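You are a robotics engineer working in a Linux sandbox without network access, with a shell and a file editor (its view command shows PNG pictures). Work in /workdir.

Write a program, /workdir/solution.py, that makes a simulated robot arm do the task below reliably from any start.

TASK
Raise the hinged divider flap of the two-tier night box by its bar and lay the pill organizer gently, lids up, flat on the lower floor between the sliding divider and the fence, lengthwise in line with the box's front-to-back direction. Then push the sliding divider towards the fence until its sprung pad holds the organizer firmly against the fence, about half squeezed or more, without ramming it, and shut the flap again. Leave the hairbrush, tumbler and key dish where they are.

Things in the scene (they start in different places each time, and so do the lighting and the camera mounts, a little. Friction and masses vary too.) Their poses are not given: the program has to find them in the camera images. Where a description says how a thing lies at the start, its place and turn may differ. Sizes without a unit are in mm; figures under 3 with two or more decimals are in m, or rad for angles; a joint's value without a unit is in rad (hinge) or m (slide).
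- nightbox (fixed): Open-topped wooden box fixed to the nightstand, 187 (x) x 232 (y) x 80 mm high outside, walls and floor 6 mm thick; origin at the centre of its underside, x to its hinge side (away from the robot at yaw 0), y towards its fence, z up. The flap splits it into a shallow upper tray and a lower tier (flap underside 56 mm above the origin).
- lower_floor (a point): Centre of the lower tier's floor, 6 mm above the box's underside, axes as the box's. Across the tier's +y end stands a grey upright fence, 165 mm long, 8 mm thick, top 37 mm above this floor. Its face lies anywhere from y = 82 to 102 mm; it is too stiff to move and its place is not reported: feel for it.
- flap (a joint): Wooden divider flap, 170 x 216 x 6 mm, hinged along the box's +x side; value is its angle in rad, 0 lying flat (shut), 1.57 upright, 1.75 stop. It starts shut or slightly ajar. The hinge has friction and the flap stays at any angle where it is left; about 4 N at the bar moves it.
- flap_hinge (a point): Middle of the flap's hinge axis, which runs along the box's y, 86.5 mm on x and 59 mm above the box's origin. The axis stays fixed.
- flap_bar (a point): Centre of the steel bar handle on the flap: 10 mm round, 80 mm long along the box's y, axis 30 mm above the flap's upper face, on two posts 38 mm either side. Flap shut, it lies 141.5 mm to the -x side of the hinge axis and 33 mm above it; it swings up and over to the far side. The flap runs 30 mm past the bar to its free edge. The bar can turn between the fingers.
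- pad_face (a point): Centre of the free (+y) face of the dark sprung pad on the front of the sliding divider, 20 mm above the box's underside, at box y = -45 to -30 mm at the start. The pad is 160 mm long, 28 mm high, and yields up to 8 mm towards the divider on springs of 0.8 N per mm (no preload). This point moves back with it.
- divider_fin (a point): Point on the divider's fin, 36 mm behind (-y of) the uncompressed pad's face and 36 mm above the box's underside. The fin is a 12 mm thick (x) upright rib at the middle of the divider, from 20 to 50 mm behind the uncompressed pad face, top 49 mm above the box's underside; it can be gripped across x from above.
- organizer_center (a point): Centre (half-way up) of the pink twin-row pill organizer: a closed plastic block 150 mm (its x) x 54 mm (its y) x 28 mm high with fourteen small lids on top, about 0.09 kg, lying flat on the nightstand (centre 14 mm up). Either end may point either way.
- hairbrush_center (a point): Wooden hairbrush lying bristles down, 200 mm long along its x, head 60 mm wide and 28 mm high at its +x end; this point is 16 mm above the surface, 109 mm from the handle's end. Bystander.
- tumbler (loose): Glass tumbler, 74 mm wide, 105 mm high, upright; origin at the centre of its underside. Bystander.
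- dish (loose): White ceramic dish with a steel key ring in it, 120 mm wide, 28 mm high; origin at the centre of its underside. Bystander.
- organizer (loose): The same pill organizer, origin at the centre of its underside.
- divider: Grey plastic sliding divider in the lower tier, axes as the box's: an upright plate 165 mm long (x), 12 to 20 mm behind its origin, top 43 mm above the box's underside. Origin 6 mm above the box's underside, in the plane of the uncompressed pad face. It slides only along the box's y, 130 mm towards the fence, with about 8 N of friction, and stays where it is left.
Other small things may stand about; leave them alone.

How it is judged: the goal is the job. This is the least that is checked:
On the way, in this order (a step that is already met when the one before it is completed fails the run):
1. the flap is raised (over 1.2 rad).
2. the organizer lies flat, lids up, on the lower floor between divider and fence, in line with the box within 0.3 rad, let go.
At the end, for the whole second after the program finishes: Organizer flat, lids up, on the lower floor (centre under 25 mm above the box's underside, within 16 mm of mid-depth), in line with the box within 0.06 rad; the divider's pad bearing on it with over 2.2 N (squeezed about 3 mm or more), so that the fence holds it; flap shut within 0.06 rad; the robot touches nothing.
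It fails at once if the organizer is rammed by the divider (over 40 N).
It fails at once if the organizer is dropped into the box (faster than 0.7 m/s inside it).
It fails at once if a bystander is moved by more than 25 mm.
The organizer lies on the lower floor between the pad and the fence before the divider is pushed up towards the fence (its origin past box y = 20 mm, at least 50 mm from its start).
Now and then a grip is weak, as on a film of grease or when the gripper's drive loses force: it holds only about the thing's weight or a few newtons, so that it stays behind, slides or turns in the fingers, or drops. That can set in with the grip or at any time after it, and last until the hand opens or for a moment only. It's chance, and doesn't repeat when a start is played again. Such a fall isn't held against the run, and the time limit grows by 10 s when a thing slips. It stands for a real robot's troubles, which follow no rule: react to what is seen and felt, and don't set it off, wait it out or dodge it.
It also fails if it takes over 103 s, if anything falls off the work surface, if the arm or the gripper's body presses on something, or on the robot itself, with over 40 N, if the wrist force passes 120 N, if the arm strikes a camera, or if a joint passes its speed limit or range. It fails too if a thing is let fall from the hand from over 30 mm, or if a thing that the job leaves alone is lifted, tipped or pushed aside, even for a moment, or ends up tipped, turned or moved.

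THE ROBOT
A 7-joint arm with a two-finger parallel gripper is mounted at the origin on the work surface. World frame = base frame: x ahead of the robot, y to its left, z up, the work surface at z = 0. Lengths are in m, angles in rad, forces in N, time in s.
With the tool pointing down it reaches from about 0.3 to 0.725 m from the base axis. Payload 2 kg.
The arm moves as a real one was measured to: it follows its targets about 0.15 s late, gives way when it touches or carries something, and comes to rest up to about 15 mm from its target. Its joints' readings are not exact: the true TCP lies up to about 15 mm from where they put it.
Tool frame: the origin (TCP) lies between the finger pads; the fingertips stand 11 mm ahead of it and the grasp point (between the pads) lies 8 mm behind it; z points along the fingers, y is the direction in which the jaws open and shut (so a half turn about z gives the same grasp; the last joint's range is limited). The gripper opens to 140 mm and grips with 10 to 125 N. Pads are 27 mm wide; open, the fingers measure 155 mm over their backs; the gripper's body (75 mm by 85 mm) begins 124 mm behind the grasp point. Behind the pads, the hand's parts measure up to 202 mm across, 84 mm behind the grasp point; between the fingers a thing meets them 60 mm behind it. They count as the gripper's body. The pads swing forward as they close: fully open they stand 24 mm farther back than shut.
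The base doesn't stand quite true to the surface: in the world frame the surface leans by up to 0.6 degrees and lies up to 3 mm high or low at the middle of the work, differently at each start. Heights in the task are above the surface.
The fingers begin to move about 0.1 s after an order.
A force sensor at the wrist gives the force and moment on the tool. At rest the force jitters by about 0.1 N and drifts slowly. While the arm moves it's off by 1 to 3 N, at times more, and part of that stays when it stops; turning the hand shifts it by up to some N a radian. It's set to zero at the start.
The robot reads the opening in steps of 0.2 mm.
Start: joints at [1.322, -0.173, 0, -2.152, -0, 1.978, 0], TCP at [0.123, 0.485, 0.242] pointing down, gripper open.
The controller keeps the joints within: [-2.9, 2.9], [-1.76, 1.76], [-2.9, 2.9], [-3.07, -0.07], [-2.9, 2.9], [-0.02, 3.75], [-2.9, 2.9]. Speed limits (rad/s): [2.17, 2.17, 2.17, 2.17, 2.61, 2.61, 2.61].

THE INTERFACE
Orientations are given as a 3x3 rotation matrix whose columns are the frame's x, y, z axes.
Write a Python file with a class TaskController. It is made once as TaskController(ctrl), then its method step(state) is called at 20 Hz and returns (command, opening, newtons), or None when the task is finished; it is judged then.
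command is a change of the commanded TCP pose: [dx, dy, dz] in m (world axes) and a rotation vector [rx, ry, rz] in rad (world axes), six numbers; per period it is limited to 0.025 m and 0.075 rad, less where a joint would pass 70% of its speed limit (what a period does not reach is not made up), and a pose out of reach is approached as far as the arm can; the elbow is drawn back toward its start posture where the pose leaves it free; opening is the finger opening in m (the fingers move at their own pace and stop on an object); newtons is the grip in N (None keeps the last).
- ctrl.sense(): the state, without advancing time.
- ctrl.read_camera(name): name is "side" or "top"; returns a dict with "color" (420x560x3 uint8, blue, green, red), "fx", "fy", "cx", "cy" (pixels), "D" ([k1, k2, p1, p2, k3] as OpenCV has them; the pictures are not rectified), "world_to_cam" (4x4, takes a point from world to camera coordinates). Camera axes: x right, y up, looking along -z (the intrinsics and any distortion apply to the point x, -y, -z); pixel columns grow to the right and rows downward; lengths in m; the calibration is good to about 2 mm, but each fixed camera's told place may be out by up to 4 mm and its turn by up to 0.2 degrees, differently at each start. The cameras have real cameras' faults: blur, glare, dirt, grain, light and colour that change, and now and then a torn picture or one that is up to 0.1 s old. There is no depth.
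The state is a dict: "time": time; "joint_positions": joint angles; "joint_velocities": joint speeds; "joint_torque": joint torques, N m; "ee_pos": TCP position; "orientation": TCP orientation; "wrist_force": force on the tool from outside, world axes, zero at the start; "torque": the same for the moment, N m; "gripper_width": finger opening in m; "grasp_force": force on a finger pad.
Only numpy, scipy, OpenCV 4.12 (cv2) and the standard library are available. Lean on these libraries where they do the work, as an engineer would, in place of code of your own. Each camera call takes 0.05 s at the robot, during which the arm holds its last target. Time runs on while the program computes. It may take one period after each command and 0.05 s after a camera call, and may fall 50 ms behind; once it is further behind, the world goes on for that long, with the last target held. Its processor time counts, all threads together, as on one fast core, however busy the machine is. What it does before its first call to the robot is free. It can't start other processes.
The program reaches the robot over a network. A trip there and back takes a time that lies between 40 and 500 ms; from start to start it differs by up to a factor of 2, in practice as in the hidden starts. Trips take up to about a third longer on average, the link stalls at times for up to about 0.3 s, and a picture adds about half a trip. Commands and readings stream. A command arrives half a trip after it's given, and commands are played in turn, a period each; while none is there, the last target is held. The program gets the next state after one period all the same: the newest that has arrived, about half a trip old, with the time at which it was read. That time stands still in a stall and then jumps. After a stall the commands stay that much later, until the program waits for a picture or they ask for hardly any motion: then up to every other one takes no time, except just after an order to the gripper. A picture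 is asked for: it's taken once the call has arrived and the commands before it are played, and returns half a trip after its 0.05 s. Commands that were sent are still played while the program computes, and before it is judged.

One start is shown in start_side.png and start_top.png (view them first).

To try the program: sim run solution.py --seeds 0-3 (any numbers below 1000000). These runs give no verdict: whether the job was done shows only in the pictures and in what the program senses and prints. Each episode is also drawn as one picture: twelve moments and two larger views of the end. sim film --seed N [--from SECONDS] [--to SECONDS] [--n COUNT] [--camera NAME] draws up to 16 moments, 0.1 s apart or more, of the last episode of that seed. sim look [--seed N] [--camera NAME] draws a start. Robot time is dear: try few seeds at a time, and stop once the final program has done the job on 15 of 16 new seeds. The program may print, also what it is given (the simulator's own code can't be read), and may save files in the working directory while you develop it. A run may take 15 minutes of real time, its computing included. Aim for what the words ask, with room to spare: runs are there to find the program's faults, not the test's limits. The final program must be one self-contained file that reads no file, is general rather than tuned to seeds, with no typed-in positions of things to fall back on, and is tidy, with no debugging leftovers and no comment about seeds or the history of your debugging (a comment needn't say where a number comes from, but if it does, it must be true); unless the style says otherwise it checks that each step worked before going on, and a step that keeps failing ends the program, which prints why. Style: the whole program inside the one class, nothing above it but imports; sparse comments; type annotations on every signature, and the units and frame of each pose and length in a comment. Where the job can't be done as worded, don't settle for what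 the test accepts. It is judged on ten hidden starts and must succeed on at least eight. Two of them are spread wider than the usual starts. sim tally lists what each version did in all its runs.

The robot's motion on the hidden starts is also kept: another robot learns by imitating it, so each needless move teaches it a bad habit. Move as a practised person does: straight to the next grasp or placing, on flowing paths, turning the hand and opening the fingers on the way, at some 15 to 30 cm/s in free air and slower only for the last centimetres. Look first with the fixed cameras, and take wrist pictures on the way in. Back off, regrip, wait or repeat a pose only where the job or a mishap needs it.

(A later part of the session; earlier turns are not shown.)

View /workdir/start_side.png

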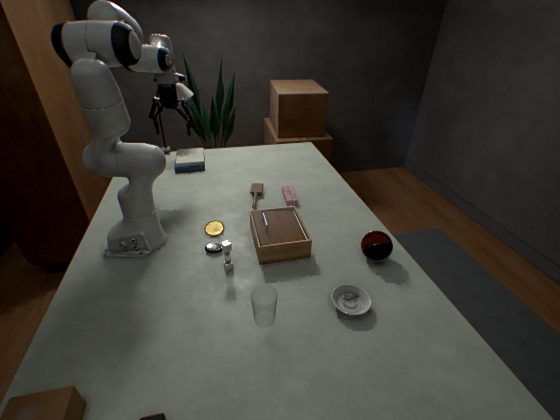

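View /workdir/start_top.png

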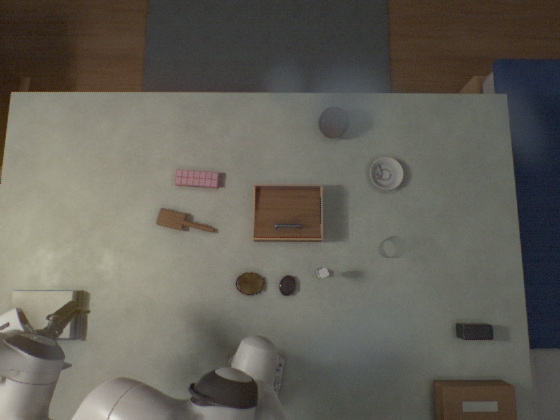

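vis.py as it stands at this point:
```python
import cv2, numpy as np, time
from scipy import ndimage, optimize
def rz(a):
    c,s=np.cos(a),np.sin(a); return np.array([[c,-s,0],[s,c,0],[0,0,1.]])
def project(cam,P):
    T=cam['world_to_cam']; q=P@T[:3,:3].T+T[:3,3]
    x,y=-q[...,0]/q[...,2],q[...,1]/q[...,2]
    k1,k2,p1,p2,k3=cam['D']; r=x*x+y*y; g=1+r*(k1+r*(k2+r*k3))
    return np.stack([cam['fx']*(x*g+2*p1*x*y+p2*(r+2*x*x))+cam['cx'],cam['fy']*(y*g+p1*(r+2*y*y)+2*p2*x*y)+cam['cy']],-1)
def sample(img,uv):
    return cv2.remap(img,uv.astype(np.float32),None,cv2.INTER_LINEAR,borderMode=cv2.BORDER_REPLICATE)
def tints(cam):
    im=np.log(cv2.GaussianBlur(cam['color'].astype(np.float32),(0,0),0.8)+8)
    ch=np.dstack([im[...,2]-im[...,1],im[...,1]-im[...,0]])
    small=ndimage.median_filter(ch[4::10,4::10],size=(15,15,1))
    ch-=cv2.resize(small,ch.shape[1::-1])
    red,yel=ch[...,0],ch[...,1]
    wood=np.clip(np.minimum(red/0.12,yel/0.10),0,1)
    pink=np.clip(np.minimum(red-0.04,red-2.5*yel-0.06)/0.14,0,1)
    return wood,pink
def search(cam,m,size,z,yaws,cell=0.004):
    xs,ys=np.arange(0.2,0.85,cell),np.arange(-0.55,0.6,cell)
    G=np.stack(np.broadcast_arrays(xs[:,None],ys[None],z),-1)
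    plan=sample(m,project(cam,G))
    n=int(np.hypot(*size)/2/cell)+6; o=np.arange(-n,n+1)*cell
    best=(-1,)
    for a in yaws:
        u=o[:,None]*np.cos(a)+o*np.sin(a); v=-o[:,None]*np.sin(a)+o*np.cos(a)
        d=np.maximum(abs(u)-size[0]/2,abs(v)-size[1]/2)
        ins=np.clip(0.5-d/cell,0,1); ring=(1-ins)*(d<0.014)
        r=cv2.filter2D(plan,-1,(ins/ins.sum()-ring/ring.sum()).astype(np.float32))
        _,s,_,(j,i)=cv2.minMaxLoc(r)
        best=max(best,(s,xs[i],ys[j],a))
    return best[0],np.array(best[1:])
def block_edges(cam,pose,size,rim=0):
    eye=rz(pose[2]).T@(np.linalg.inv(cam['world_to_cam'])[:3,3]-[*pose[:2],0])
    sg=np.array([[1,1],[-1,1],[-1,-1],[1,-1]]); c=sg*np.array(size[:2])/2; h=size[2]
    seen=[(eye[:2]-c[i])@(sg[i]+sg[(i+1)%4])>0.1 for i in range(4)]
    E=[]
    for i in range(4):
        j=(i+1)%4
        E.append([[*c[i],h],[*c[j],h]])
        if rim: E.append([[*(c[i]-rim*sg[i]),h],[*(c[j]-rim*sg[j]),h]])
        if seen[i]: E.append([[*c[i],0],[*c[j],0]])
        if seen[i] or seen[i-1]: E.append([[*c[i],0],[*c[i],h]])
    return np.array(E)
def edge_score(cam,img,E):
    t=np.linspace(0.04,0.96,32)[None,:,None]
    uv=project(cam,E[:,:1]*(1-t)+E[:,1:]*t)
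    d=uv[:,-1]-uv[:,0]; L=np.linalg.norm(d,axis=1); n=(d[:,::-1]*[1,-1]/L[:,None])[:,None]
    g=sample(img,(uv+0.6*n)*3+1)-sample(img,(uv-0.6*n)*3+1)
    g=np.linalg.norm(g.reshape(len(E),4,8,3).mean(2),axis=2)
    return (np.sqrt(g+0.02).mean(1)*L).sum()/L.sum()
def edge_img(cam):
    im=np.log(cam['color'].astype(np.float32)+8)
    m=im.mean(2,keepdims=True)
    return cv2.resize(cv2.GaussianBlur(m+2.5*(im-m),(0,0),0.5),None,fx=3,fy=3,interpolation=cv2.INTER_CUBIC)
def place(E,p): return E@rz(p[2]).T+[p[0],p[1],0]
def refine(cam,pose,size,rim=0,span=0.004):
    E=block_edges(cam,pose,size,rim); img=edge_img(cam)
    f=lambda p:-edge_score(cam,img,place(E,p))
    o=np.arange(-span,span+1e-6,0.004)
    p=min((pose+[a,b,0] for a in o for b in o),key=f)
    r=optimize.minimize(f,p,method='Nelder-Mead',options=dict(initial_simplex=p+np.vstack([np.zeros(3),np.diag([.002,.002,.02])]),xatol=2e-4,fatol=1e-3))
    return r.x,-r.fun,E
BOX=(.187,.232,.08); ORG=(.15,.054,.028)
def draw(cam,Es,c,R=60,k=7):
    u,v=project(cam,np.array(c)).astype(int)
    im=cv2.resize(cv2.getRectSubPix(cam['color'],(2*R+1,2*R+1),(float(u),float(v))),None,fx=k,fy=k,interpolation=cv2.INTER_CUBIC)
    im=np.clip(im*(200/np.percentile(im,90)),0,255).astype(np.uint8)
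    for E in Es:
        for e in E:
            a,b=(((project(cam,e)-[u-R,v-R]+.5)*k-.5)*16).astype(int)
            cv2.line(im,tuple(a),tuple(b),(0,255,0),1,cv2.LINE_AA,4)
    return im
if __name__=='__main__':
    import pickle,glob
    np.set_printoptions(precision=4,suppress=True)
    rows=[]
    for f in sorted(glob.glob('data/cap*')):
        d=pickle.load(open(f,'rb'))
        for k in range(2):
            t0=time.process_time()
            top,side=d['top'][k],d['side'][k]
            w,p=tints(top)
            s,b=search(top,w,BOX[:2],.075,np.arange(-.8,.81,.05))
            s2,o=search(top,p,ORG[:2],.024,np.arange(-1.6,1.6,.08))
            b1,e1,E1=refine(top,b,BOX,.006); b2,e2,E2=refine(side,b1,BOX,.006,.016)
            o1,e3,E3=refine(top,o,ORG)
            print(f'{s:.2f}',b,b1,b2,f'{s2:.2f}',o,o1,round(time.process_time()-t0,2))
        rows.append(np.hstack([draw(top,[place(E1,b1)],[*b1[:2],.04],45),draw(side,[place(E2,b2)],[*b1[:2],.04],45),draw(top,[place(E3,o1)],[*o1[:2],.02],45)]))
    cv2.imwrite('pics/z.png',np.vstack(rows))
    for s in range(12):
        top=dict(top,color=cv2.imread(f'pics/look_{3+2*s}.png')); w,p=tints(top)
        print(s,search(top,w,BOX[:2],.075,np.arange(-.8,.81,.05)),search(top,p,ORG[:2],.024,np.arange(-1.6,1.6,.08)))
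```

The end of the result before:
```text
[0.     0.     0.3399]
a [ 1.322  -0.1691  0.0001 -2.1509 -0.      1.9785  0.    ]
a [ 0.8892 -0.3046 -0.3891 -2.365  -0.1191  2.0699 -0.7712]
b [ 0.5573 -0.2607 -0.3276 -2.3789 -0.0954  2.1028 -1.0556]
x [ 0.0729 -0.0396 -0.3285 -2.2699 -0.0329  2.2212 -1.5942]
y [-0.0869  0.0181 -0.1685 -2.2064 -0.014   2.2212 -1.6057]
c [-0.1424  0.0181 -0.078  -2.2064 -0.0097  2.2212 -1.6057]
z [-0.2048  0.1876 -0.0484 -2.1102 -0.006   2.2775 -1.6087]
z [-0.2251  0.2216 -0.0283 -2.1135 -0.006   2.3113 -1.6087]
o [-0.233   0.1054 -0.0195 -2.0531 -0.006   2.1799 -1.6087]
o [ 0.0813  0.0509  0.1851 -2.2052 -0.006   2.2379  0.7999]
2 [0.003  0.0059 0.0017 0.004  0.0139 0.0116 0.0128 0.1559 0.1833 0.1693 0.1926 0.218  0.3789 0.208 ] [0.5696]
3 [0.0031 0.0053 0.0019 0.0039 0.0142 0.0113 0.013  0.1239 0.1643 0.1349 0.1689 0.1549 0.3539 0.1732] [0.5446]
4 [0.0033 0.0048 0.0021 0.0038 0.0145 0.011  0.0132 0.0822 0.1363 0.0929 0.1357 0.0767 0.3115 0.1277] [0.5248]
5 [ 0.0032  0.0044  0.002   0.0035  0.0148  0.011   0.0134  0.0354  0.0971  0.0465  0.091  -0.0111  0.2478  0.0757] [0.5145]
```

```bash
cd /workdir; cat > v2.py <<'E'
from vis import *
import pickle
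np.set_printoptions(precision=2,suppress=True,linewidth=200)
def hand(w):
    a=np.arcsin(w/.2); link=.1*np.array([np.sin(a),np.cos(a)])
    O=np.array([.0306,-.167]);I=np.array([.0127,-.1606]);K=O+.0317*np.array([np.sin(a+.98),np.cos(a+.98)])
    J,N=O+link,I+link; tip=J[1]+.078
    bars=[(O,K,.007,.012),(K,J,.006,.0135),(I,N,.005,.0175),(J,N,.005,.0135),((w/2+.008,tip-.062),(w/2+.007,tip-.042),.006,.0135),((w/2+.0037,tip-.06),(w/2+.0037,tip-.0037),.0037,.0135),((.012,-.15),(.016,-.21),.019,.032)]
    out=[]
    for p,q,r,h in bars:
        for s in(-1,1):
            out.append(np.array([[x,s*(e[0]+dy),e[1]+dz] for e in(p,q) for x in(-h,h) for dy in(-r,r) for dz in(-r,r)]))
    return out
def match(cam,ev,solids,reach=8,k=4):
    uv=[project(cam,s) for s in solids]; al=np.vstack(uv)
    lo=np.floor(al.min(0))-3; n=(np.ceil(al.max(0))+3-lo).astype(int)
    m=np.zeros(n[::-1]*k,np.float32)
    for p in uv: cv2.fillConvexPoly(m,cv2.convexHull(np.round((p-lo)*k*16).astype(np.int32)),1,shift=4)
    M=np.array([[1/k,0,lo[0]-reach],[0,1/k,lo[1]-reach]])
    big=cv2.warpAffine(ev,M,tuple((n+2*reach)*k),flags=cv2.INTER_LINEAR|cv2.WARP_INVERSE_MAP)
    _,s,_,loc=cv2.minMaxLoc(cv2.matchTemplate(big,m,cv2.TM_CCOEFF_NORMED))
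    v=cv2.cvtColor((big[loc[1]:loc[1]+m.shape[0],loc[0]:loc[0]+m.shape[1]]*255).astype(np.uint8),cv2.COLOR_GRAY2BGR);v[...,2]=m*200
    o=np.zeros((400,330,3),np.uint8);o[:v.shape[0],:v.shape[1]]=v[:400,:330];V.append(o)
    return np.array(loc)/k-reach,round(s,2)
V=[]
L,P=pickle.load(open('data/probe1.pkl','rb'))
bg=P[0]['side']['color'].max(2).astype(np.float32)
for p in P[1:]:
    st=p['st'];T=lambda s:s@st['orientation'].T+st['ee_pos']
    g=p['side']['color'].max(2).astype(np.float32); r=(g+2)/(bg+2); r/=np.median(r[200:])
    print(match(p['side'],np.clip((.85-r)/.6,0,1),[T(s) for s in hand(st['gripper_width'])]))
for c in (.40,.41,.43,.42):
  V=V[:5]
  for p in P[1:]:
    st=p['st'];T=lambda s:s@st['orientation'].T+st['ee_pos']
    g=p['top']['color'].max(2).astype(np.float32);t=np.linspace(0,6.28,24)
    print(c,match(p['top'],np.clip(1.3-g/np.median(g[100:]),0,1),[T(np.c_[.031*np.cos(t),.031*np.sin(t),t*0-c])],12))
cv2.imwrite('pics/z.png',np.vstack([np.hstack(V[:5]),np.hstack(V[5:])]))
E
python3 v2.py
```

View /workdir/pics/z.png

```text
(array([-1.25,  0.5 ]), 0.71)
(array([-0.5 , -1.25]), 0.72)
(array([-0.25, -2.75]), 0.75)
(array([-0.25, -3.  ]), 0.74)
(array([-1.25,  0.  ]), 0.77)
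0.4 (array([-2., -2.]), 0.79)
0.4 (array([ 0., -2.]), 0.86)
0.4 (array([ 0.25, -2.25]), 0.87)
0.4 (array([ 0.25, -2.  ]), 0.88)
0.4 (array([-1.  , -2.25]), 0.83)
0.41 (array([ 0., -1.]), 0.8)
0.41 (array([-0.25, -0.75]), 0.87)
0.41 (array([ 0.  , -0.75]), 0.88)
0.41 (array([ 0.25, -0.5 ]), 0.88)
0.41 (array([ 0.25, -0.75]), 0.83)
0.43 (array([4.25, 1.25]), 0.81)
0.43 (array([-0.25,  2.  ]), 0.89)
0.43 (array([-0.25,  2.25]), 0.89)
0.43 (array([-0.25,  2.5 ]), 0.9)
0.43 (array([3., 2.]), 0.84)
0.42 (array([2., 0.]), 0.81)
0.42 (array([-0.25,  0.5 ]), 0.88)
0.42 (array([-0.25,  0.75]), 0.89)
0.42 (array([0.  , 0.75]), 0.89)
0.42 (array([1.75, 0.5 ]), 0.84)
```

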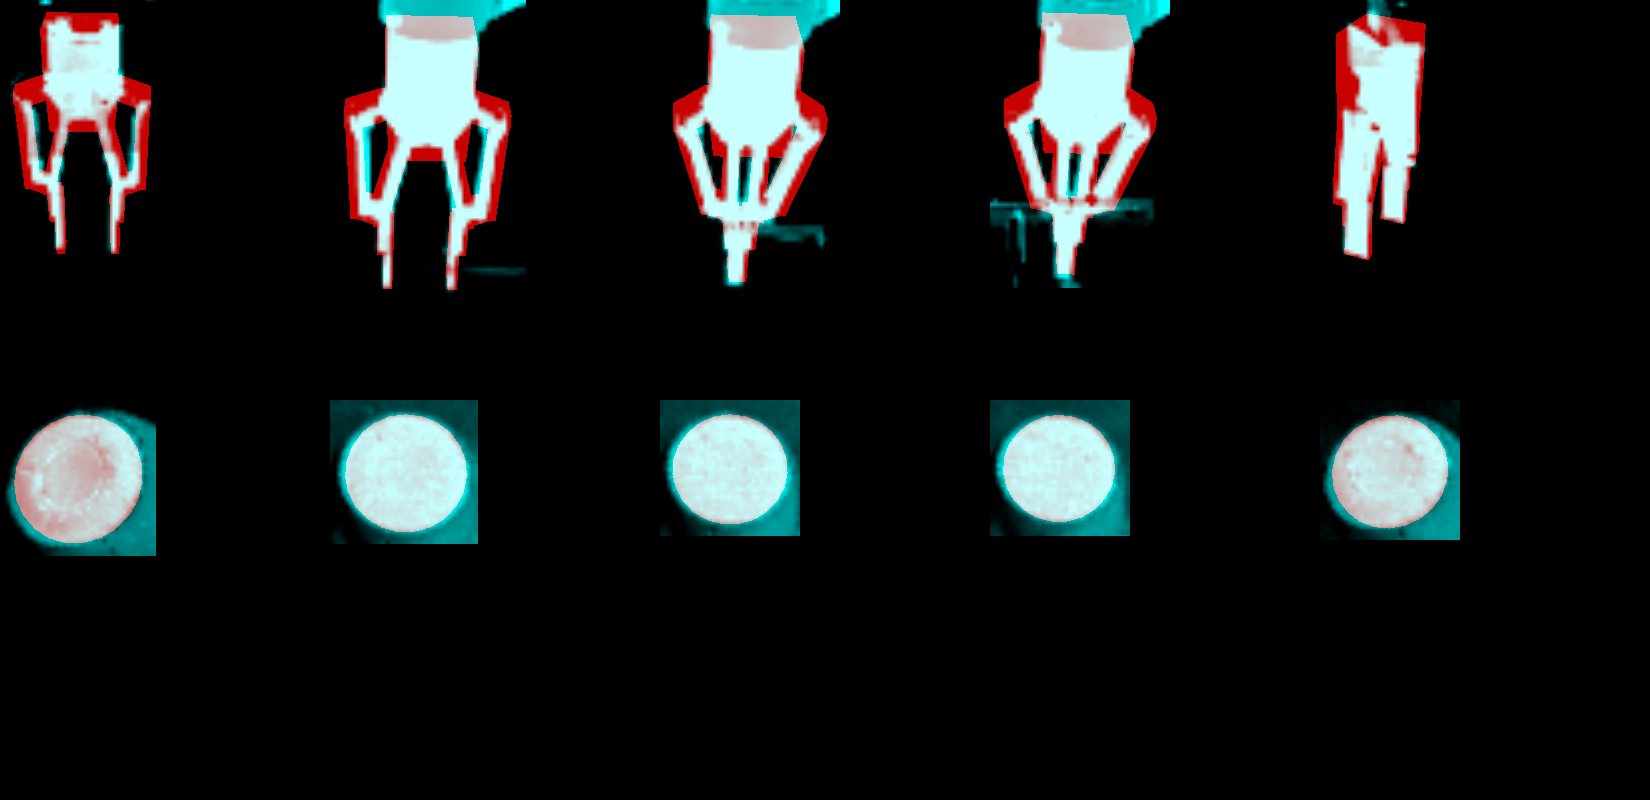

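```bash
cd /workdir; cat > solution.py <<'E'
from collections import deque
from itertools import product
from typing import Callable, Generator, Sequence

import cv2
import numpy as np
from scipy import ndimage, optimize
from scipy.spatial.transform import Rotation


class TaskController:
    """Stows the pill organizer in the night box.

    Units are m, rad, N and s throughout. A pose is (x, y, z, roll, pitch, yaw) in the
    world frame, as intrinsic XYZ angles; a hand pose with zero angles points down.
    A spot is (x, y, yaw) on the work surface, in the world frame.
    """

    DT = 0.05

    # Sizes and places in the box frame, m.
    BOX = (0.187, 0.232, 0.080)
    WALL = 0.006
    HINGE = np.array([0.0865, 0.0, 0.059])
    BAR = np.array([-0.1415, 0.0, 0.033])  # from the hinge, flap shut
    BERTH = np.array([-0.002, 0.028, 0.006])  # the organizer's underside, laid down
    # Size in the organizer's own frame, m.
    ORGANIZER = (0.150, 0.054, 0.028)
    # Along the tool's z from the TCP, m.
    WRIST_CAP = -0.411
    BAR_SEAT = -0.004

    # Modified DH rows of the arm: length (m), offset (m), twist (quarter turns).
    LINKS = ((0, 0.333, 0), (0, 0, -1), (0, 0.316, 1), (0.0825, 0, 1),
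             (-0.0825, 0.384, -1), (0, 0, 1), (0.088, 0, 1))
    # How far friction leaves each joint short of its target, rad.
    STICTION = np.array([0.0026, 0.0042, 0.0016, 0.0032, 0.010, 0.009, 0.010])

    def __init__(self, ctrl: object) -> None:
        self.ctrl = ctrl
        self.state: dict = {}
        self.fresh = True
        self.opening, self.grip = 0.14, 30.0  # m, N
        self.box = np.zeros(3)  # spot
        self.camera_shift = {"top": np.zeros(3), "side": np.zeros(3)}  # world, m
        self.offsets = np.zeros(10)  # reading errors: 7 joints (rad), base (world, m)
        self.delay = 4  # periods from a command to its first effect in the state
        self.target = np.zeros(6)  # hand pose wanted
        self.sent = np.zeros(6)  # hand pose commanded so far
        self.trim = np.zeros(6)  # integral correction of the hand pose
        self.slack = np.zeros(7)  # side each joint's friction acts on, -1 to 1
        self.free = True  # the hand is not held by the box
        self.last_target = np.zeros(6)
        self.expected: deque = deque(maxlen=40)  # hand poses, lagged as the arm lags
        self.forces: deque = deque(maxlen=10)  # world, N
        self.plan = self._job()

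    def step(self, state: dict) -> tuple[np.ndarray, float, float] | None:
        self.fresh = not self.state or state["time"] > self.state["time"]
        self.state = state
        if self.fresh:
            self.forces.append(np.array(state["wrist_force"]))
        try:
            next(self.plan)
        except StopIteration:
            return None
        except RuntimeError as error:
            print(f"Stopped: {error}")
            return None
        return self._servo(), self.opening, self.grip

    # ---- The job ----

    def _job(self) -> Generator:
        self.sent = self._reading()
        self._retarget(self.sent)
        organizer, angle, backdrop = self._survey()
        self.opening = 0.036
        above = self._bar_pose(angle) + self._up(0.045)
        cruise = above + 0.25 * (self.target - above)
        cruise[2] = above[2] + 0.04
        yield from self._move([cruise, above], [0.30, 0.25])
        yield from self._calibrate_hand(backdrop)
        angle = yield from self._swing_flap(angle, self._open_angle())
        pad_y = yield from self._stow(organizer, self._leave_bar(angle))
        yield from self._clamp(pad_y)
        yield from self._swing_flap(angle, 0.0, self._out_of_box(angle))
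        yield from self._move(self._leave_bar(0.0), [0.18])
        yield from self._wait(0.2)
        print("Done: organizer clamped, flap shut.")

    def _swing_flap(self, angle: float, goal: float,
                    route: Sequence[np.ndarray] = ()) -> Generator[None, None, float]:
        """Takes the flap by its bar to the goal angle; returns the angle reached."""
        for _ in range(4):
            if (yield from self._grip_bar(angle, route)):
                held = yield from self._follow_arc(angle, goal)
                angle = self._hand_angle()
            else:
                held = False
            yield from self._release(0.024)
            if held and abs(angle - goal) < (0.08 if goal else 0.05):
                return angle
            yield from self._move(self._leave_bar(angle), [0.15])
            angle = self._see_flap([self._look("side")], np.arange(0, 1.76, 0.01))
            if abs(angle - goal) < 0.035:
                return angle
            route = ()
        raise RuntimeError(f"the flap would not {'open' if goal else 'shut'}")

    def _grip_bar(self, angle: float,
                  route: Sequence[np.ndarray]) -> Generator[None, None, bool]:
        seat = self._bar_pose(angle)
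        steep = angle > 0.9
        # On a steep flap one finger has to pass between flap and bar.
        seat[:3] += self._box_axis(0) * (0.002 if steep else 0.0)
        self.opening = 0.028 if steep else 0.036
        above = seat + self._up(0.075 if steep else 0.035)
        path = self._path([*route, above, seat], [0.22] * (len(route) + 1) + [0.07])
        if (yield from self._descend(path, above[2] - 0.012, 7.0)):
            return False
        yield from self._settle(0.003)
        yield from self._grasp(30.0)
        return 0.005 < self.state["gripper_width"] < 0.016

    def _follow_arc(self, start: float, goal: float) -> Generator[None, None, bool]:
        """Swings the gripped bar about the hinge; returns whether it is still held."""
        self.free = False
        way = np.sign(goal - start)
        rest = self.forces[0]
        give = 0.0  # along the arc's radius, m
        sweep = self._smooth(np.linspace(start, goal, int(abs(goal - start) / 0.045) + 2))
        creep = goal + way * np.arange(0.0, 0.25, 0.008)
        for index, angle in enumerate(np.r_[sweep[:-3], creep]):
            radial = self._bar_pose(angle)[:3] - self._in_world(self.HINGE)
            radial /= np.linalg.norm(radial)
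            force = self.forces[-1] - rest
            pull = force @ radial
            give = np.clip(give + 6e-5 * (pull - np.clip(pull, -3, 3)), -0.015, 0.015)
            wanted = self._bar_pose(angle) + np.r_[give * radial, 0, 0, 0]
            self.target += (wanted - self.target) * min(1.0, (index + 1) / 4)
            yield
            if self.state["gripper_width"] < 0.004:
                return False
            arrived = self._hand_angle() > goal - 0.03 if goal else force[2] > 8.0
            if np.linalg.norm(force) > 35.0 or (arrived and abs(angle - goal) < 0.26):
                break
        return True

    def _stow(self, spot: np.ndarray,
              route: Sequence[np.ndarray]) -> Generator[None, None, float]:
        """Lays the organizer in the box; returns the pad face's box y, m."""
        yield from self._pick(spot, route)
        top = self._look("top")
        yield from self._carry(spot)
        yield from self._settle(0.002)
        self._look("side")
        down = self._box_pose(self.BERTH + [0, 0, 0.014], 0.0)
        path = self._path([down + self._up(0.088), down + self._up(0.012), down - self._up(0.02)],
                          [0.05, 0.10, 0.025])
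        yield from self._descend(path, down[2] + 0.085, 3.0)
        yield from self._wait(0.15)
        yield from self._release(0.068)
        return -0.045

    def _pick(self, spot: np.ndarray,
              route: Sequence[np.ndarray]) -> Generator[None, None, bool]:
        yaw = self.box[2] + (spot[2] - self.box[2] + 1.0) % np.pi - 1.0
        seat = np.array([*spot[:2], 0.014, 0, 0, yaw])
        beside = self._in_box(seat[:3])
        beside[0] = (beside[0] + self._in_box(self.target[:3])[0]) / 2
        over = np.r_[self._in_world([beside[0], np.sign(beside[1]) * 0.15, route[-1][2]]), 0, 0, (yaw + self.target[5]) / 2]
        path = self._path([*route, over, seat + self._up(0.12), seat + self._up(0.035), seat],
                          [0.2, 0.28, 0.28, 0.15, 0.06])
        clear = int(np.argmax(path[:, 2])) + 3
        yield from self._follow(path[:clear])
        self.opening = 0.078
        yield from self._descend(path[clear:], 0.06, 6.0)
        yield from self._settle(0.003)
        yield from self._grasp(40.0)
        return True

    def _carry(self, spot: np.ndarray) -> Generator[None, None, bool]:
        hover = self._box_pose(self.BERTH + [-0.008, 0, 0.115], 0.0)
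        lifted = np.r_[self.target[:2], hover[2] + 0.01, self.target[3:]]
        route = [lifted, hover]
        x, y, _ = self._in_box(lifted[:3])
        if x > -0.02:
            # Keep the turning organizer clear of the raised flap's side edge.
            bend = 0.108 + 0.105 * np.tan(min(np.arctan2(x + 0.02, abs(y) - 0.19), 1.4) / 2)
            route.insert(1, self._box_pose([-0.022, np.sign(y) * bend, lifted[2]],
                                           0.35 * (lifted[5] - hover[5])))
        yield from self._move(route, [0.2] + [0.25] * (len(route) - 1))
        return True

    def _clamp(self, pad_y: float) -> Generator:
        """Pushes the divider, whose pad face is at box y = pad_y (m), onto the organizer."""
        seat = self._box_pose([0, pad_y - 0.042, 0.034], np.pi / 2)
        lifted = np.r_[self.target[:2], 0.085, self.target[3:]]
        above = seat + self._up(0.075)
        path = self._path([lifted, above, seat + self._up(0.035), seat], [0.15, 0.2, 0.12, 0.06])
        yield from self._follow(path[:16])
        self.opening = 0.034
        yield from self._descend(path[16:], 0.1, 7.0)
        yield from self._settle(0.003)
        rest = np.mean(self.forces, axis=0)
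        yield from self._grasp(40.0)
        self.free = False
        ahead = self._box_axis(1)
        speed = 0.0
        for _ in range(200):
            face = self._in_box(self.target[:3])[1] + 0.042
            speed += np.clip((0.07 if face < 0.025 else 0.02) - speed, -0.01, 0.01)
            self.target[:3] += ahead * speed * self.DT
            yield
            if (rest - self.forces[-1]) @ ahead > 18:
                break
        yield from self._wait(0.3)
        self.target[:3] += 0.5 * ahead * ((self._hand() - self.target)[:3] @ ahead)
        yield from self._release(0.028)

    def _open_angle(self) -> float:
        """A little past upright, or as near to that as the arm reaches."""
        angles = np.arange(1.66, 1.54, -0.02)
        return next((a for a in angles if np.hypot(*self._bar_pose(a)[:2]) < 0.73), angles[-1])

    def _leave_bar(self, angle: float) -> list[np.ndarray]:
        return [self.target + self._up(0.08 if angle > 0.6 else 0.06)]

    def _out_of_box(self, angle: float) -> list[np.ndarray]:
        """Hand poses from inside the box up to the edge of the raised flap."""
        height = self._bar_pose(angle)[2] + 0.085
        return [self.target + self._up(0.07), self._box_pose([0.02, 0, height], np.pi / 2)]

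    # ---- Motion ----

    def _servo(self) -> np.ndarray:
        """The command that brings the true hand to the target, against joint friction."""
        jacobian = self._jacobian(self.state["ee_pos"])
        arm = jacobian[:, :7]
        turn = np.linalg.pinv(arm) @ (self.target - self.last_target)
        self.slack = np.clip(self.slack + np.clip(2 * turn / self.STICTION, -0.5, 0.5), -1, 1)
        self.last_target = self.target.copy()
        self.expected.append(self.expected[-1] + 0.28 * (self.target - self.expected[-1]))
        if self.free and self.fresh:
            self.trim += 0.09 * np.clip(self._path_error(), -self._bound(0.006), self._bound(0.006))
            self.trim = np.clip(self.trim, -self._bound(0.015), self._bound(0.015))
        wanted = (self.target - jacobian @ self.offsets + self.trim
                  + arm @ (self.STICTION * self.slack))
        change = wanted - self.sent
        change /= max(1.0, np.linalg.norm(change[:3]) / 0.024, np.linalg.norm(change[3:]) / 0.072)
        before = Rotation.from_euler("XYZ", self.sent[3:])
        self.sent = self.sent + change
        after = Rotation.from_euler("XYZ", self.sent[3:])
        return np.r_[change[:3], (after * before.inv()).as_rotvec()]

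    def _path_error(self) -> np.ndarray:
        """Pose error to the nearest recently expected pose, as the link's delay varies."""
        recent = np.array(self.expected)[-self.delay - 7:1 - self.delay]
        errors = ndimage.zoom(recent, (8, 1), order=1, mode="nearest") - self._hand()
        return errors[np.argmin(np.linalg.norm(errors / self._bound(1.0), axis=1))]

    def _retarget(self, pose: np.ndarray) -> None:
        self.target, self.last_target = pose.copy(), pose.copy()
        self.expected.extend([pose.copy()] * self.expected.maxlen)

    def _path(self, poses: Sequence[np.ndarray], speeds: Sequence[float]) -> np.ndarray:
        """One hand pose per period through the given poses (speeds in m/s), corners rounded."""
        knots = np.array([self.target, *poses])
        legs = np.diff(knots, axis=0)
        wrist = legs[:, 5] - np.diff(np.arctan2(knots[:, 1], knots[:, 0]))
        spans = np.max([np.linalg.norm(legs[:, :3], axis=1) / speeds,
                        np.linalg.norm(legs[:, 3:], axis=1) / 1.25, abs(wrist) / 1.5], axis=0)
        times = np.r_[0, np.cumsum(spans + 1e-6)]
        ticks = np.linspace(0, times[-1], int(times[-1] / self.DT) + 2)
        return np.column_stack([self._smooth(np.interp(ticks, times, k)) for k in knots.T])

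    @staticmethod
    def _smooth(values: np.ndarray) -> np.ndarray:
        window = np.hanning(11)[1:-1]
        return np.convolve(np.pad(values, (7, 8), "edge"), window / window.sum(), "valid")

    def _follow(self, path: np.ndarray,
                stop: Callable[[], bool] | None = None) -> Generator[None, None, bool]:
        """Plays the path; returns whether stop() cut it short."""
        for pose in path:
            self.target = pose.copy()
            yield
            if stop and stop():
                return True
        return False

    def _move(self, poses: Sequence[np.ndarray], speeds: Sequence[float]) -> Generator:
        yield from self._follow(self._path(poses, speeds))

    def _descend(self, path: np.ndarray, ceiling: float,
                 limit: float) -> Generator[None, None, bool]:
        """Plays a path that ends downwards; below the ceiling (world z, m) an upward force
        over the limit (N) stops it. Returns whether that happened."""
        rest = np.median(self.forces, axis=0)[2]

        def touched() -> bool:
            nonlocal rest
            hand = self._hand()
            if hand[2] > ceiling or np.hypot(*(hand - path[-1])[:2]) > 0.025:
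                rest = np.median(self.forces, axis=0)[2]
                return False
            return min(self.forces[-1][2], self.forces[-2][2]) - rest > limit

        if not (yield from self._follow(path, touched)):
            return False
        self._retarget(np.r_[self.target[:2], self._hand()[2], self.target[3:]])
        return True

    def _wait(self, seconds: float) -> Generator:
        for _ in range(round(seconds / self.DT)):
            yield

    def _settle(self, tolerance: float) -> Generator:
        """Waits, a second at most, for the hand to be slow and within tolerance (m)."""
        for _ in range(20):
            velocity = self._jacobian(self.state["ee_pos"])[:3, :7] @ self.state["joint_velocities"]
            if (np.linalg.norm((self.target - self._hand())[:3]) < tolerance
                    and np.linalg.norm(velocity) < 0.02):
                return
            yield

    def _grasp(self, newtons: float) -> Generator:
        self.opening, self.grip = 0.0, newtons
        start = width = self.state["gripper_width"]
        for _ in range(30):
            yield
            if self.fresh:
                before, width = width, self.state["gripper_width"]
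                if width < start - 0.002 and before - width < 0.0004:
                    return

    def _release(self, opening: float) -> Generator:
        self.opening = opening
        for _ in range(25):
            yield
            if self.state["gripper_width"] > opening - 0.008:
                break
        self.free = True

    # ---- Geometry ----

    @staticmethod
    def _up(height: float) -> np.ndarray:
        return np.array([0, 0, height, 0, 0, 0])

    @staticmethod
    def _bound(length: float) -> np.ndarray:
        """A length (m) and the angle (rad) that weighs the same, per pose component."""
        return np.repeat([length, 4 * length], 3)

    @staticmethod
    def _put(points: np.ndarray, spot: np.ndarray) -> np.ndarray:
        """World points from points in the frame of a thing lying at the spot."""
        c, s = np.cos(spot[2]), np.sin(spot[2])
        return np.asarray(points) @ [[c, s, 0], [-s, c, 0], [0, 0, 1]] + [spot[0], spot[1], 0]

    def _in_world(self, points: np.ndarray | Sequence) -> np.ndarray:
        return self._put(points, self.box)

    def _in_box(self, point: np.ndarray) -> np.ndarray:
        return self._put(point - [*self.box[:2], 0], np.array([0, 0, -self.box[2]]))

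    def _box_axis(self, index: int) -> np.ndarray:
        return self._put(np.eye(3)[index], np.array([0, 0, self.box[2]]))

    def _box_pose(self, point: np.ndarray | Sequence, yaw: float) -> np.ndarray:
        """Hand pose from a point and a yaw in the box frame."""
        return np.r_[self._in_world(point), 0, 0, self.box[2] + yaw]

    def _on_flap(self, points: np.ndarray, angle: float) -> np.ndarray:
        """Box-frame points from points given from the hinge with the flap shut."""
        c, s = np.cos(angle), np.sin(angle)
        return points @ np.array([[c, 0, -s], [0, 1, 0], [s, 0, c]]) + self.HINGE

    def _bar_pose(self, angle: float) -> np.ndarray:
        return self._box_pose(self._on_flap(self.BAR, angle), np.pi / 2) + self._up(self.BAR_SEAT)

    def _hand_angle(self) -> float:
        """The flap's angle, given that the hand holds its bar."""
        x, _, z = self._in_box(self._hand()[:3]) - self.HINGE
        return np.arctan2(z - self.BAR_SEAT, -x) - np.arctan2(self.BAR[2], -self.BAR[0])

    def _reading(self) -> np.ndarray:
        turn = Rotation.from_matrix(np.asarray(self.state["orientation"]) * [1, -1, -1])
        return np.r_[self.state["ee_pos"], turn.as_euler("XYZ")]

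    def _hand(self) -> np.ndarray:
        """Best estimate of the true hand pose."""
        return self._reading() + self._jacobian(self.state["ee_pos"]) @ self.offsets

    def _on_hand(self, points: np.ndarray) -> np.ndarray:
        """World points from points in the tool frame."""
        hand = self._hand()
        return (points * [1, -1, -1]) @ Rotation.from_euler("XYZ", hand[3:]).as_matrix().T + hand[:3]

    def _jacobian(self, point: np.ndarray) -> np.ndarray:
        """6 x 10: twist at a world point on the hand per joint turn and per base shift."""
        frame, origin, axes, levers = np.eye(3), np.zeros(3), [], []
        for (length, offset, twist), angle in zip(self.LINKS, self.state["joint_positions"]):
            c, s, flat = np.cos(angle), np.sin(angle), 1 - abs(twist)
            origin = origin + length * frame[:, 0]
            frame = frame @ [[c, -s, 0], [flat * s, flat * c, -twist], [twist * s, twist * c, flat]]
            origin = origin + offset * frame[:, 2]
            axes.append(frame[:, 2])
            levers.append(point - origin)
        return np.c_[np.c_[np.cross(axes, levers), axes].T, np.eye(6, 3)]

    # ---- Finding things ----

    def _survey(self) -> tuple[np.ndarray, float, dict]:
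        """Finds the box and aligns both cameras on it. Returns the organizer's spot,
        the flap's angle and a side picture without the hand."""
        for _ in range(4):
            top, side = self._look("top"), self._look("side")
            wood, pink = self._tints(top)
            _, rough = self._search(top, wood, self.BOX, np.arange(-0.8, 0.81, 0.1))
            in_top = self._fit_box(top, rough, np.arange(-0.24, 0.25, 0.04))
            in_side = self._fit_box(side, in_top, np.zeros(1))
            if np.any(abs(in_top - in_side) > [0.018, 0.025, 0.04]):
                continue
            self.box = in_top + [0.5, 0.3, 0.4] * (in_side - in_top)
            for name, view, spot in (("top", top, in_top), ("side", side, in_side)):
                view["shift"] = view["shift"] + np.r_[(spot - self.box)[:2], 0]
                self.camera_shift[name] = view["shift"]
            organizer = self._see_organizer(top, pink)
            if organizer is not None:
                return organizer, self._see_flap([top, side], np.arange(0, 0.4, 0.01)), side
        raise RuntimeError("the box and the organizer were not both found in the pictures")

    def _fit_box(self, view: dict, rough: np.ndarray, turns: np.ndarray) -> np.ndarray:
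        edges = self._block_edges(view, rough, self.BOX)
        rim = edges[np.all(edges[..., 2] > 0, axis=1)]
        edges = np.r_[edges, rim - np.sign(rim) * [self.WALL, self.WALL, 0]]
        steps = np.arange(-0.024, 0.025, 0.004)
        shifts = np.array(list(product(steps, steps, [0])))
        centre = np.r_[rough[:2], self.BOX[2]]
        pixels = self._project(view, centre + shifts) - self._project(view, centre)
        scores = [self._edge_score(view, self._put(edges, rough + [0, 0, turn]), pixels)
                  for turn in turns]
        turn, shift = np.unravel_index(np.argmax(scores), np.shape(scores))
        return self._refine(view, edges, rough + shifts[shift] + [0, 0, turns[turn]])

    def _see_organizer(self, top: dict, pink: np.ndarray) -> np.ndarray | None:
        score, rough = self._search(top, pink, self.ORGANIZER, np.arange(0, np.pi, 0.1))
        if score < 0.35:
            return None
        return self._refine(top, self._block_edges(top, rough, self.ORGANIZER), rough)

    def _see_flap(self, views: Sequence[dict], angles: np.ndarray) -> float:
        """The flap's angle, from where the grey bar shows against the wood."""
        along, across = np.meshgrid(np.arange(-0.058, 0.059, 0.002), np.arange(-0.012, 0.0125, 0.0015))
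        patch = self.BAR + np.dstack([across, along, 0 * along])
        bar = ndimage.gaussian_filter(1.0 * ((abs(along) < 0.041) & (abs(across) < 0.005)), 1)
        scores = np.zeros(len(angles))
        for view in views:
            blue, _, red = cv2.split(view["color"].astype(np.float32) + 8)
            grey = cv2.GaussianBlur(blue / red, (0, 0), 0.7)
            scores += [np.mean((bar - bar.mean()) * self._sample(
                grey, self._project(view, self._in_world(self._on_flap(patch, a))))) for a in angles]
        return angles[np.argmax(scores)]

    def _calibrate_hand(self, backdrop: dict) -> Generator:
        """Estimates the reading errors from the fingers (side view) and wrist cap (top view)."""
        spread = np.diag(np.r_[[0.006] * 7, [0.003] * 3] ** 2)
        ring = np.linspace(0, 2 * np.pi, 24)
        cap = np.c_[0.0305 * np.cos(ring), 0.0305 * np.sin(ring), np.full(24, self.WRIST_CAP)]
        for _ in range(4):
            yield from self._settle(0.01)
            top = self._look("top")
            light = top["color"].max(axis=2).astype(np.float32)
            wrist = self._sight(top, np.clip(1.3 - light / np.median(light), 0, 1), cap[None], 14)
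            side = self._look("side")
            ratio = (side["color"].max(axis=2) + 2.0) / (backdrop["color"].max(axis=2) + 2.0)
            shade = np.clip((0.85 - ratio / np.median(ratio[::4, ::4])) / 0.6, 0, 1)
            fingers = self._sight(side, shade, self._finger_solids(), 8)
            if fingers:
                rows, pixels = map(np.concatenate, zip(*filter(None, [fingers, wrist])))
                noise = np.diag([0.3, 0.5, 1.5, 1.0][:len(pixels)]) ** 2
                before = self._hand()
                self.offsets = spread @ rows.T @ np.linalg.solve(rows @ spread @ rows.T + noise, pixels)
                self._retarget(self.target + self._hand() - before)
                return
        raise RuntimeError("the hand was not found in the side picture")

    def _sight(self, view: dict, evidence: np.ndarray, solids: np.ndarray,
               reach: int) -> tuple[np.ndarray, np.ndarray] | None:
        """For parts of the hand (tool frame): pixels per reading error, and pixel error."""
        solids = self._on_hand(solids)
        score, pixels = self._match(view, evidence, solids, reach)
        if score < 0.5 or max(abs(pixels)) >= reach:
            return None
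        centre = solids.mean(axis=(0, 1))
        slope = (self._project(view, centre + 0.001 * np.eye(3)) - self._project(view, centre)) / 0.001
        return slope.T @ self._jacobian(centre)[:3], pixels

    def _finger_solids(self) -> np.ndarray:
        """The fingers and the lower part of their linkage as convex point sets, tool frame."""
        half = self.state["gripper_width"] / 2
        link = np.array([half, np.sqrt(0.01 - half ** 2)])
        outer, inner = link + [0.0306, -0.167], link + [0.0127, -0.1606]
        crank = np.arcsin(half / 0.1) + 0.98
        knuckle = np.array([0.0306 + 0.0317 * np.sin(crank), -0.167 + 0.0317 * np.cos(crank)])
        tip = outer[1] + 0.078
        rods = [((outer + knuckle) / 2, outer, 0.005), (inner - 0.5 * link, inner, 0.005),
                (outer, inner, 0.004),
                ((half + 0.007, tip - 0.066), (half + 0.006, tip - 0.042), 0.005),
                ((half + 0.0037, tip - 0.06), (half + 0.0037, tip - 0.004), 0.0033)]
        ring = np.arange(8) * np.pi / 4
        return np.array([[[x, hand * (y + radius * np.cos(a)), z + radius * np.sin(a)]
                          for y, z in ends for x in (-0.0125, 0.0125) for a in ring]
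                         for *ends, radius in rods for hand in (-1, 1)])

    # ---- Picture tools ----

    def _look(self, name: str) -> dict:
        view = dict(self.ctrl.read_camera(name), shift=self.camera_shift[name])
        self.state = self.ctrl.sense()
        return view

    @staticmethod
    def _project(view: dict, points: np.ndarray) -> np.ndarray:
        """Pixels (column, row) of world points."""
        matrix = np.asarray(view["world_to_cam"])
        local = ((points + view["shift"]) @ matrix[:3, :3].T + matrix[:3, 3]) * [1, -1, -1]
        lens = np.array([[view["fx"], 0, view["cx"]], [0, view["fy"], view["cy"]], [0, 0, 1]])
        pixels, _ = cv2.projectPoints(local.reshape(-1, 3), np.zeros(3), np.zeros(3), lens,
                                      np.asarray(view["D"], float))
        return pixels.reshape(*local.shape[:-1], 2)

    @staticmethod
    def _sample(image: np.ndarray, pixels: np.ndarray) -> np.ndarray:
        return cv2.remap(image, pixels.astype(np.float32), None, cv2.INTER_LINEAR,
                         borderMode=cv2.BORDER_REPLICATE)

    @staticmethod
    def _tints(view: dict) -> tuple[np.ndarray, np.ndarray]:
        """How wood-coloured and how pink each pixel is against its surroundings, 0 to 1."""
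        image = np.log(cv2.GaussianBlur(view["color"].astype(np.float32), (0, 0), 0.8) + 8)
        chroma = np.diff(image, axis=2)
        ambient = ndimage.median_filter(chroma[7::14, 7::14], size=(11, 11, 1))
        yellow, red = cv2.split(chroma - cv2.resize(ambient, chroma.shape[1::-1]))
        return (np.clip(np.minimum(red / 0.12, yellow / 0.10), 0, 1),
                np.clip(np.minimum(red - 0.04, red - 2.5 * yellow - 0.06) / 0.14, 0, 1))

    def _search(self, view: dict, evidence: np.ndarray, size: Sequence[float],
                yaws: np.ndarray) -> tuple[float, np.ndarray]:
        """Score and spot of the block-sized patch of evidence within the arm's reach."""
        cell = 0.004
        xs, ys = np.arange(0.15, 0.85, cell), np.arange(-0.6, 0.6, cell)
        grid = np.stack(np.broadcast_arrays(xs[:, None], ys, size[2] - 0.004), axis=-1)
        plan = self._sample(evidence, self._project(view, grid))
        half = int(np.hypot(*size[:2]) / 2 / cell) + 5
        x, y = np.mgrid[-half:half + 1, -half:half + 1] * cell
        found = []
        for yaw in yaws:
            outside = np.maximum(abs(x * np.cos(yaw) + y * np.sin(yaw)) - size[0] / 2,
                                 abs(y * np.cos(yaw) - x * np.sin(yaw)) - size[1] / 2)
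            body = np.clip(0.5 - outside / cell, 0, 1)
            border = (1 - body) * (outside < 0.014)
            response = cv2.filter2D(plan, -1, body / body.sum() - border / border.sum())
            _, score, _, (column, row) = cv2.minMaxLoc(response)
            found.append((score, xs[row], ys[column], yaw))
        score, *spot = max(found)
        return score, np.array(spot)

    def _block_edges(self, view: dict, spot: np.ndarray, size: Sequence[float]) -> np.ndarray:
        """End points of the edges of a block that the camera sees, in the block's frame."""
        signs = np.array([[1, 1, 0], [-1, 1, 0], [-1, -1, 0], [1, -1, 0]])
        low = signs * size / 2
        high = low + [0, 0, size[2]]
        eye = np.linalg.inv(view["world_to_cam"])[:3, 3] - [*spot[:2], 0]
        eye = self._put(eye, np.array([0, 0, -spot[2]]))
        seen = [(eye - low[i]) @ (signs[i - 1] + signs[i]) > 0.1 for i in range(4)]
        return np.array([[high[i - 1], high[i]] for i in range(4)]
                        + [[low[i - 1], low[i]] for i in range(4) if seen[i]]
                        + [[low[i - 1], high[i - 1]] for i in range(4) if seen[i] or seen[i - 1]])

    def _edge_score(self, view: dict, edges: np.ndarray,
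                    shifts: np.ndarray | Sequence = ((0, 0),)) -> np.ndarray:
        """Mean contrast across world line segments, for each pixel shift of them."""
        if "detail" not in view:
            image = cv2.GaussianBlur(view["color"].astype(np.float32), (0, 0), 0.5)
            image = cv2.transform(image / image.mean(), 2.5 * np.eye(3) - 0.5)
            view["detail"] = cv2.resize(image, None, fx=3, fy=3, interpolation=cv2.INTER_CUBIC)
        ends = self._project(view, edges)
        run = ends[:, 1:] - ends[:, :1]
        length = np.linalg.norm(run, axis=2, keepdims=True) + 1e-6
        normal = 0.6 * run[..., ::-1] * [1, -1] / length
        line = ends[:, :1] + run * np.linspace(0.04, 0.96, 24)[:, None]
        near, far = (self._sample(view["detail"], np.float32(3 * side.reshape(-1, 2) + 1)
                                  + 3 * np.float32(shifts)[:, None])
                     for side in (line + normal, line - normal))
        contrast = cv2.resize(near - far, None, fx=1 / 8, fy=1, interpolation=cv2.INTER_AREA)
        strength = np.sqrt(np.linalg.norm(contrast, axis=2) + 0.02)
        return np.average(strength, axis=1, weights=np.repeat(length, 3))

    def _refine(self, view: dict, edges: np.ndarray, spot: np.ndarray) -> np.ndarray:
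        """The spot nearby at which a thing's edges (its own frame) fit the picture best."""
        simplex = spot + np.r_[np.zeros((1, 3)), np.diag([0.002, 0.002, 0.02])]
        return optimize.minimize(
            lambda trial: -self._edge_score(view, self._put(edges, trial))[0], spot,
            method="Nelder-Mead", options={"initial_simplex": simplex, "xatol": 3e-4, "fatol": 1e-3}).x

    def _match(self, view: dict, evidence: np.ndarray, solids: np.ndarray,
               reach: int) -> tuple[float, np.ndarray]:
        """Score and pixel shift at which the outline of convex world solids fits the evidence."""
        zoom = 4
        pixels = self._project(view, solids)
        corner = pixels.min(axis=(0, 1)) - 3
        size = np.ceil(pixels.max(axis=(0, 1)) + 3 - corner).astype(int)
        shape = np.zeros(size[::-1] * zoom, np.float32)
        for solid in pixels:
            hull = cv2.convexHull(np.round((solid - corner) * zoom * 16).astype(np.int32))
            cv2.fillConvexPoly(shape, hull, 1.0, shift=4)
        grid = np.dstack(np.meshgrid(*(np.arange(n * zoom) / zoom for n in size + 2 * reach)))
        window = self._sample(np.float32(evidence), grid + corner - reach)
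        _, score, _, place = cv2.minMaxLoc(cv2.matchTemplate(window, shape, cv2.TM_CCOEFF_NORMED))
        return score, np.array(place) / zoom - reach
E
cat > off.py <<'E'
import pickle,glob,time,numpy as np,cv2,vis
from solution import TaskController as T
np.set_printoptions(precision=4,suppress=True,linewidth=200)
class Fake:
    def __init__(s,v): s.v=v
    def read_camera(s,n): s.last=s.v[n]; return s.v[n]
    def sense(s): return s.last.get('st',s.v.get('st'))
def mk(v):
    t=T(Fake(v)); t0=time.process_time(); r=t._survey(); t.cpu=time.process_time()-t0; return t,r
if __name__=='__main__':
  for f in sorted(glob.glob('data/cap*')):
    d=pickle.load(open(f,'rb'))
    for k in range(2):
        t,r=mk(dict(top=d['top'][k],side=d['side'][k],st=d['st']))
        A=np.arange(-.2,.4,.01)
        print(t.box,t.camera_shift,r[:2],[round(t._see_flap([t._look(n)],A),2) for n in('top','side')],t.cpu)
  L,P=pickle.load(open('data/probe1.pkl','rb'))
  t,r=mk(P[0])
  for p in P[1:]:
    t.ctrl.v=p;t.state=p['st'];t.offsets*=0;t._retarget(t._reading());list(t._calibrate_hand(r[2]));print((t._hand()-t._reading())*1e3)
E
python3 off.py
```

```text
[0.5569 0.0462 0.2219] {'top': array([-0.0003,  0.0031,  0.    ]), 'side': array([ 0.0003, -0.0073,  0.    ])} (array([0.5295, 0.316 , 1.8181]), np.float64(0.06)) [np.float64(0.05), np.float64(0.07)] 0.41002903999999996
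[0.5568 0.0463 0.2223] {'top': array([-0.0003,  0.0031,  0.    ]), 'side': array([ 0.0003, -0.0073,  0.    ])} (array([0.5296, 0.3161, 1.8198]), np.float64(0.06)) [np.float64(0.05), np.float64(0.07)] 0.3482829660000002
[ 0.5514 -0.1419 -0.2001] {'top': array([-0.0005, -0.0002,  0.    ]), 'side': array([0.0005, 0.0004, 0.    ])} (array([0.5145, 0.1532, 2.4239]), np.float64(0.09)) [np.float64(0.07), np.float64(0.11)] 0.39509855299999974
[ 0.5515 -0.142  -0.2022] {'top': array([-0.0006, -0.0002,  0.    ]), 'side': array([0.0006, 0.0004, 0.    ])} (array([0.5144, 0.1534, 2.4277]), np.float64(0.09)) [np.float64(0.06), np.float64(0.11)] 0.373204447
[ 0.4942 -0.1281 -0.2439] {'top': array([0.0035, 0.0003, 0.    ]), 'side': array([-0.0035, -0.0008,  0.    ])} (array([0.6442, 0.3127, 1.0686]), np.float64(0.02)) [np.float64(-0.09), np.float64(0.05)] 0.38248701100000027
[ 0.4943 -0.1281 -0.2441] {'top': array([0.0035, 0.0003, 0.    ]), 'side': array([-0.0035, -0.0008,  0.    ])} (array([0.6444, 0.3127, 1.0696]), np.float64(0.02)) [np.float64(-0.09), np.float64(0.05)] 0.36885526499999965
[-7.1516 -0.5092 -3.0834 -4.1902 17.3843 -1.8286]
[-3.048   2.3181 -0.4222  1.9969  8.5465  1.5642]
[-0.6445  3.437   5.8769  1.854  -1.4098  1.9316]
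[-0.6403  3.4415  6.775   1.7304 -2.6344  1.6144]
[-5.6398  1.5517  0.6998  0.5268 11.2932 -0.0064]
```

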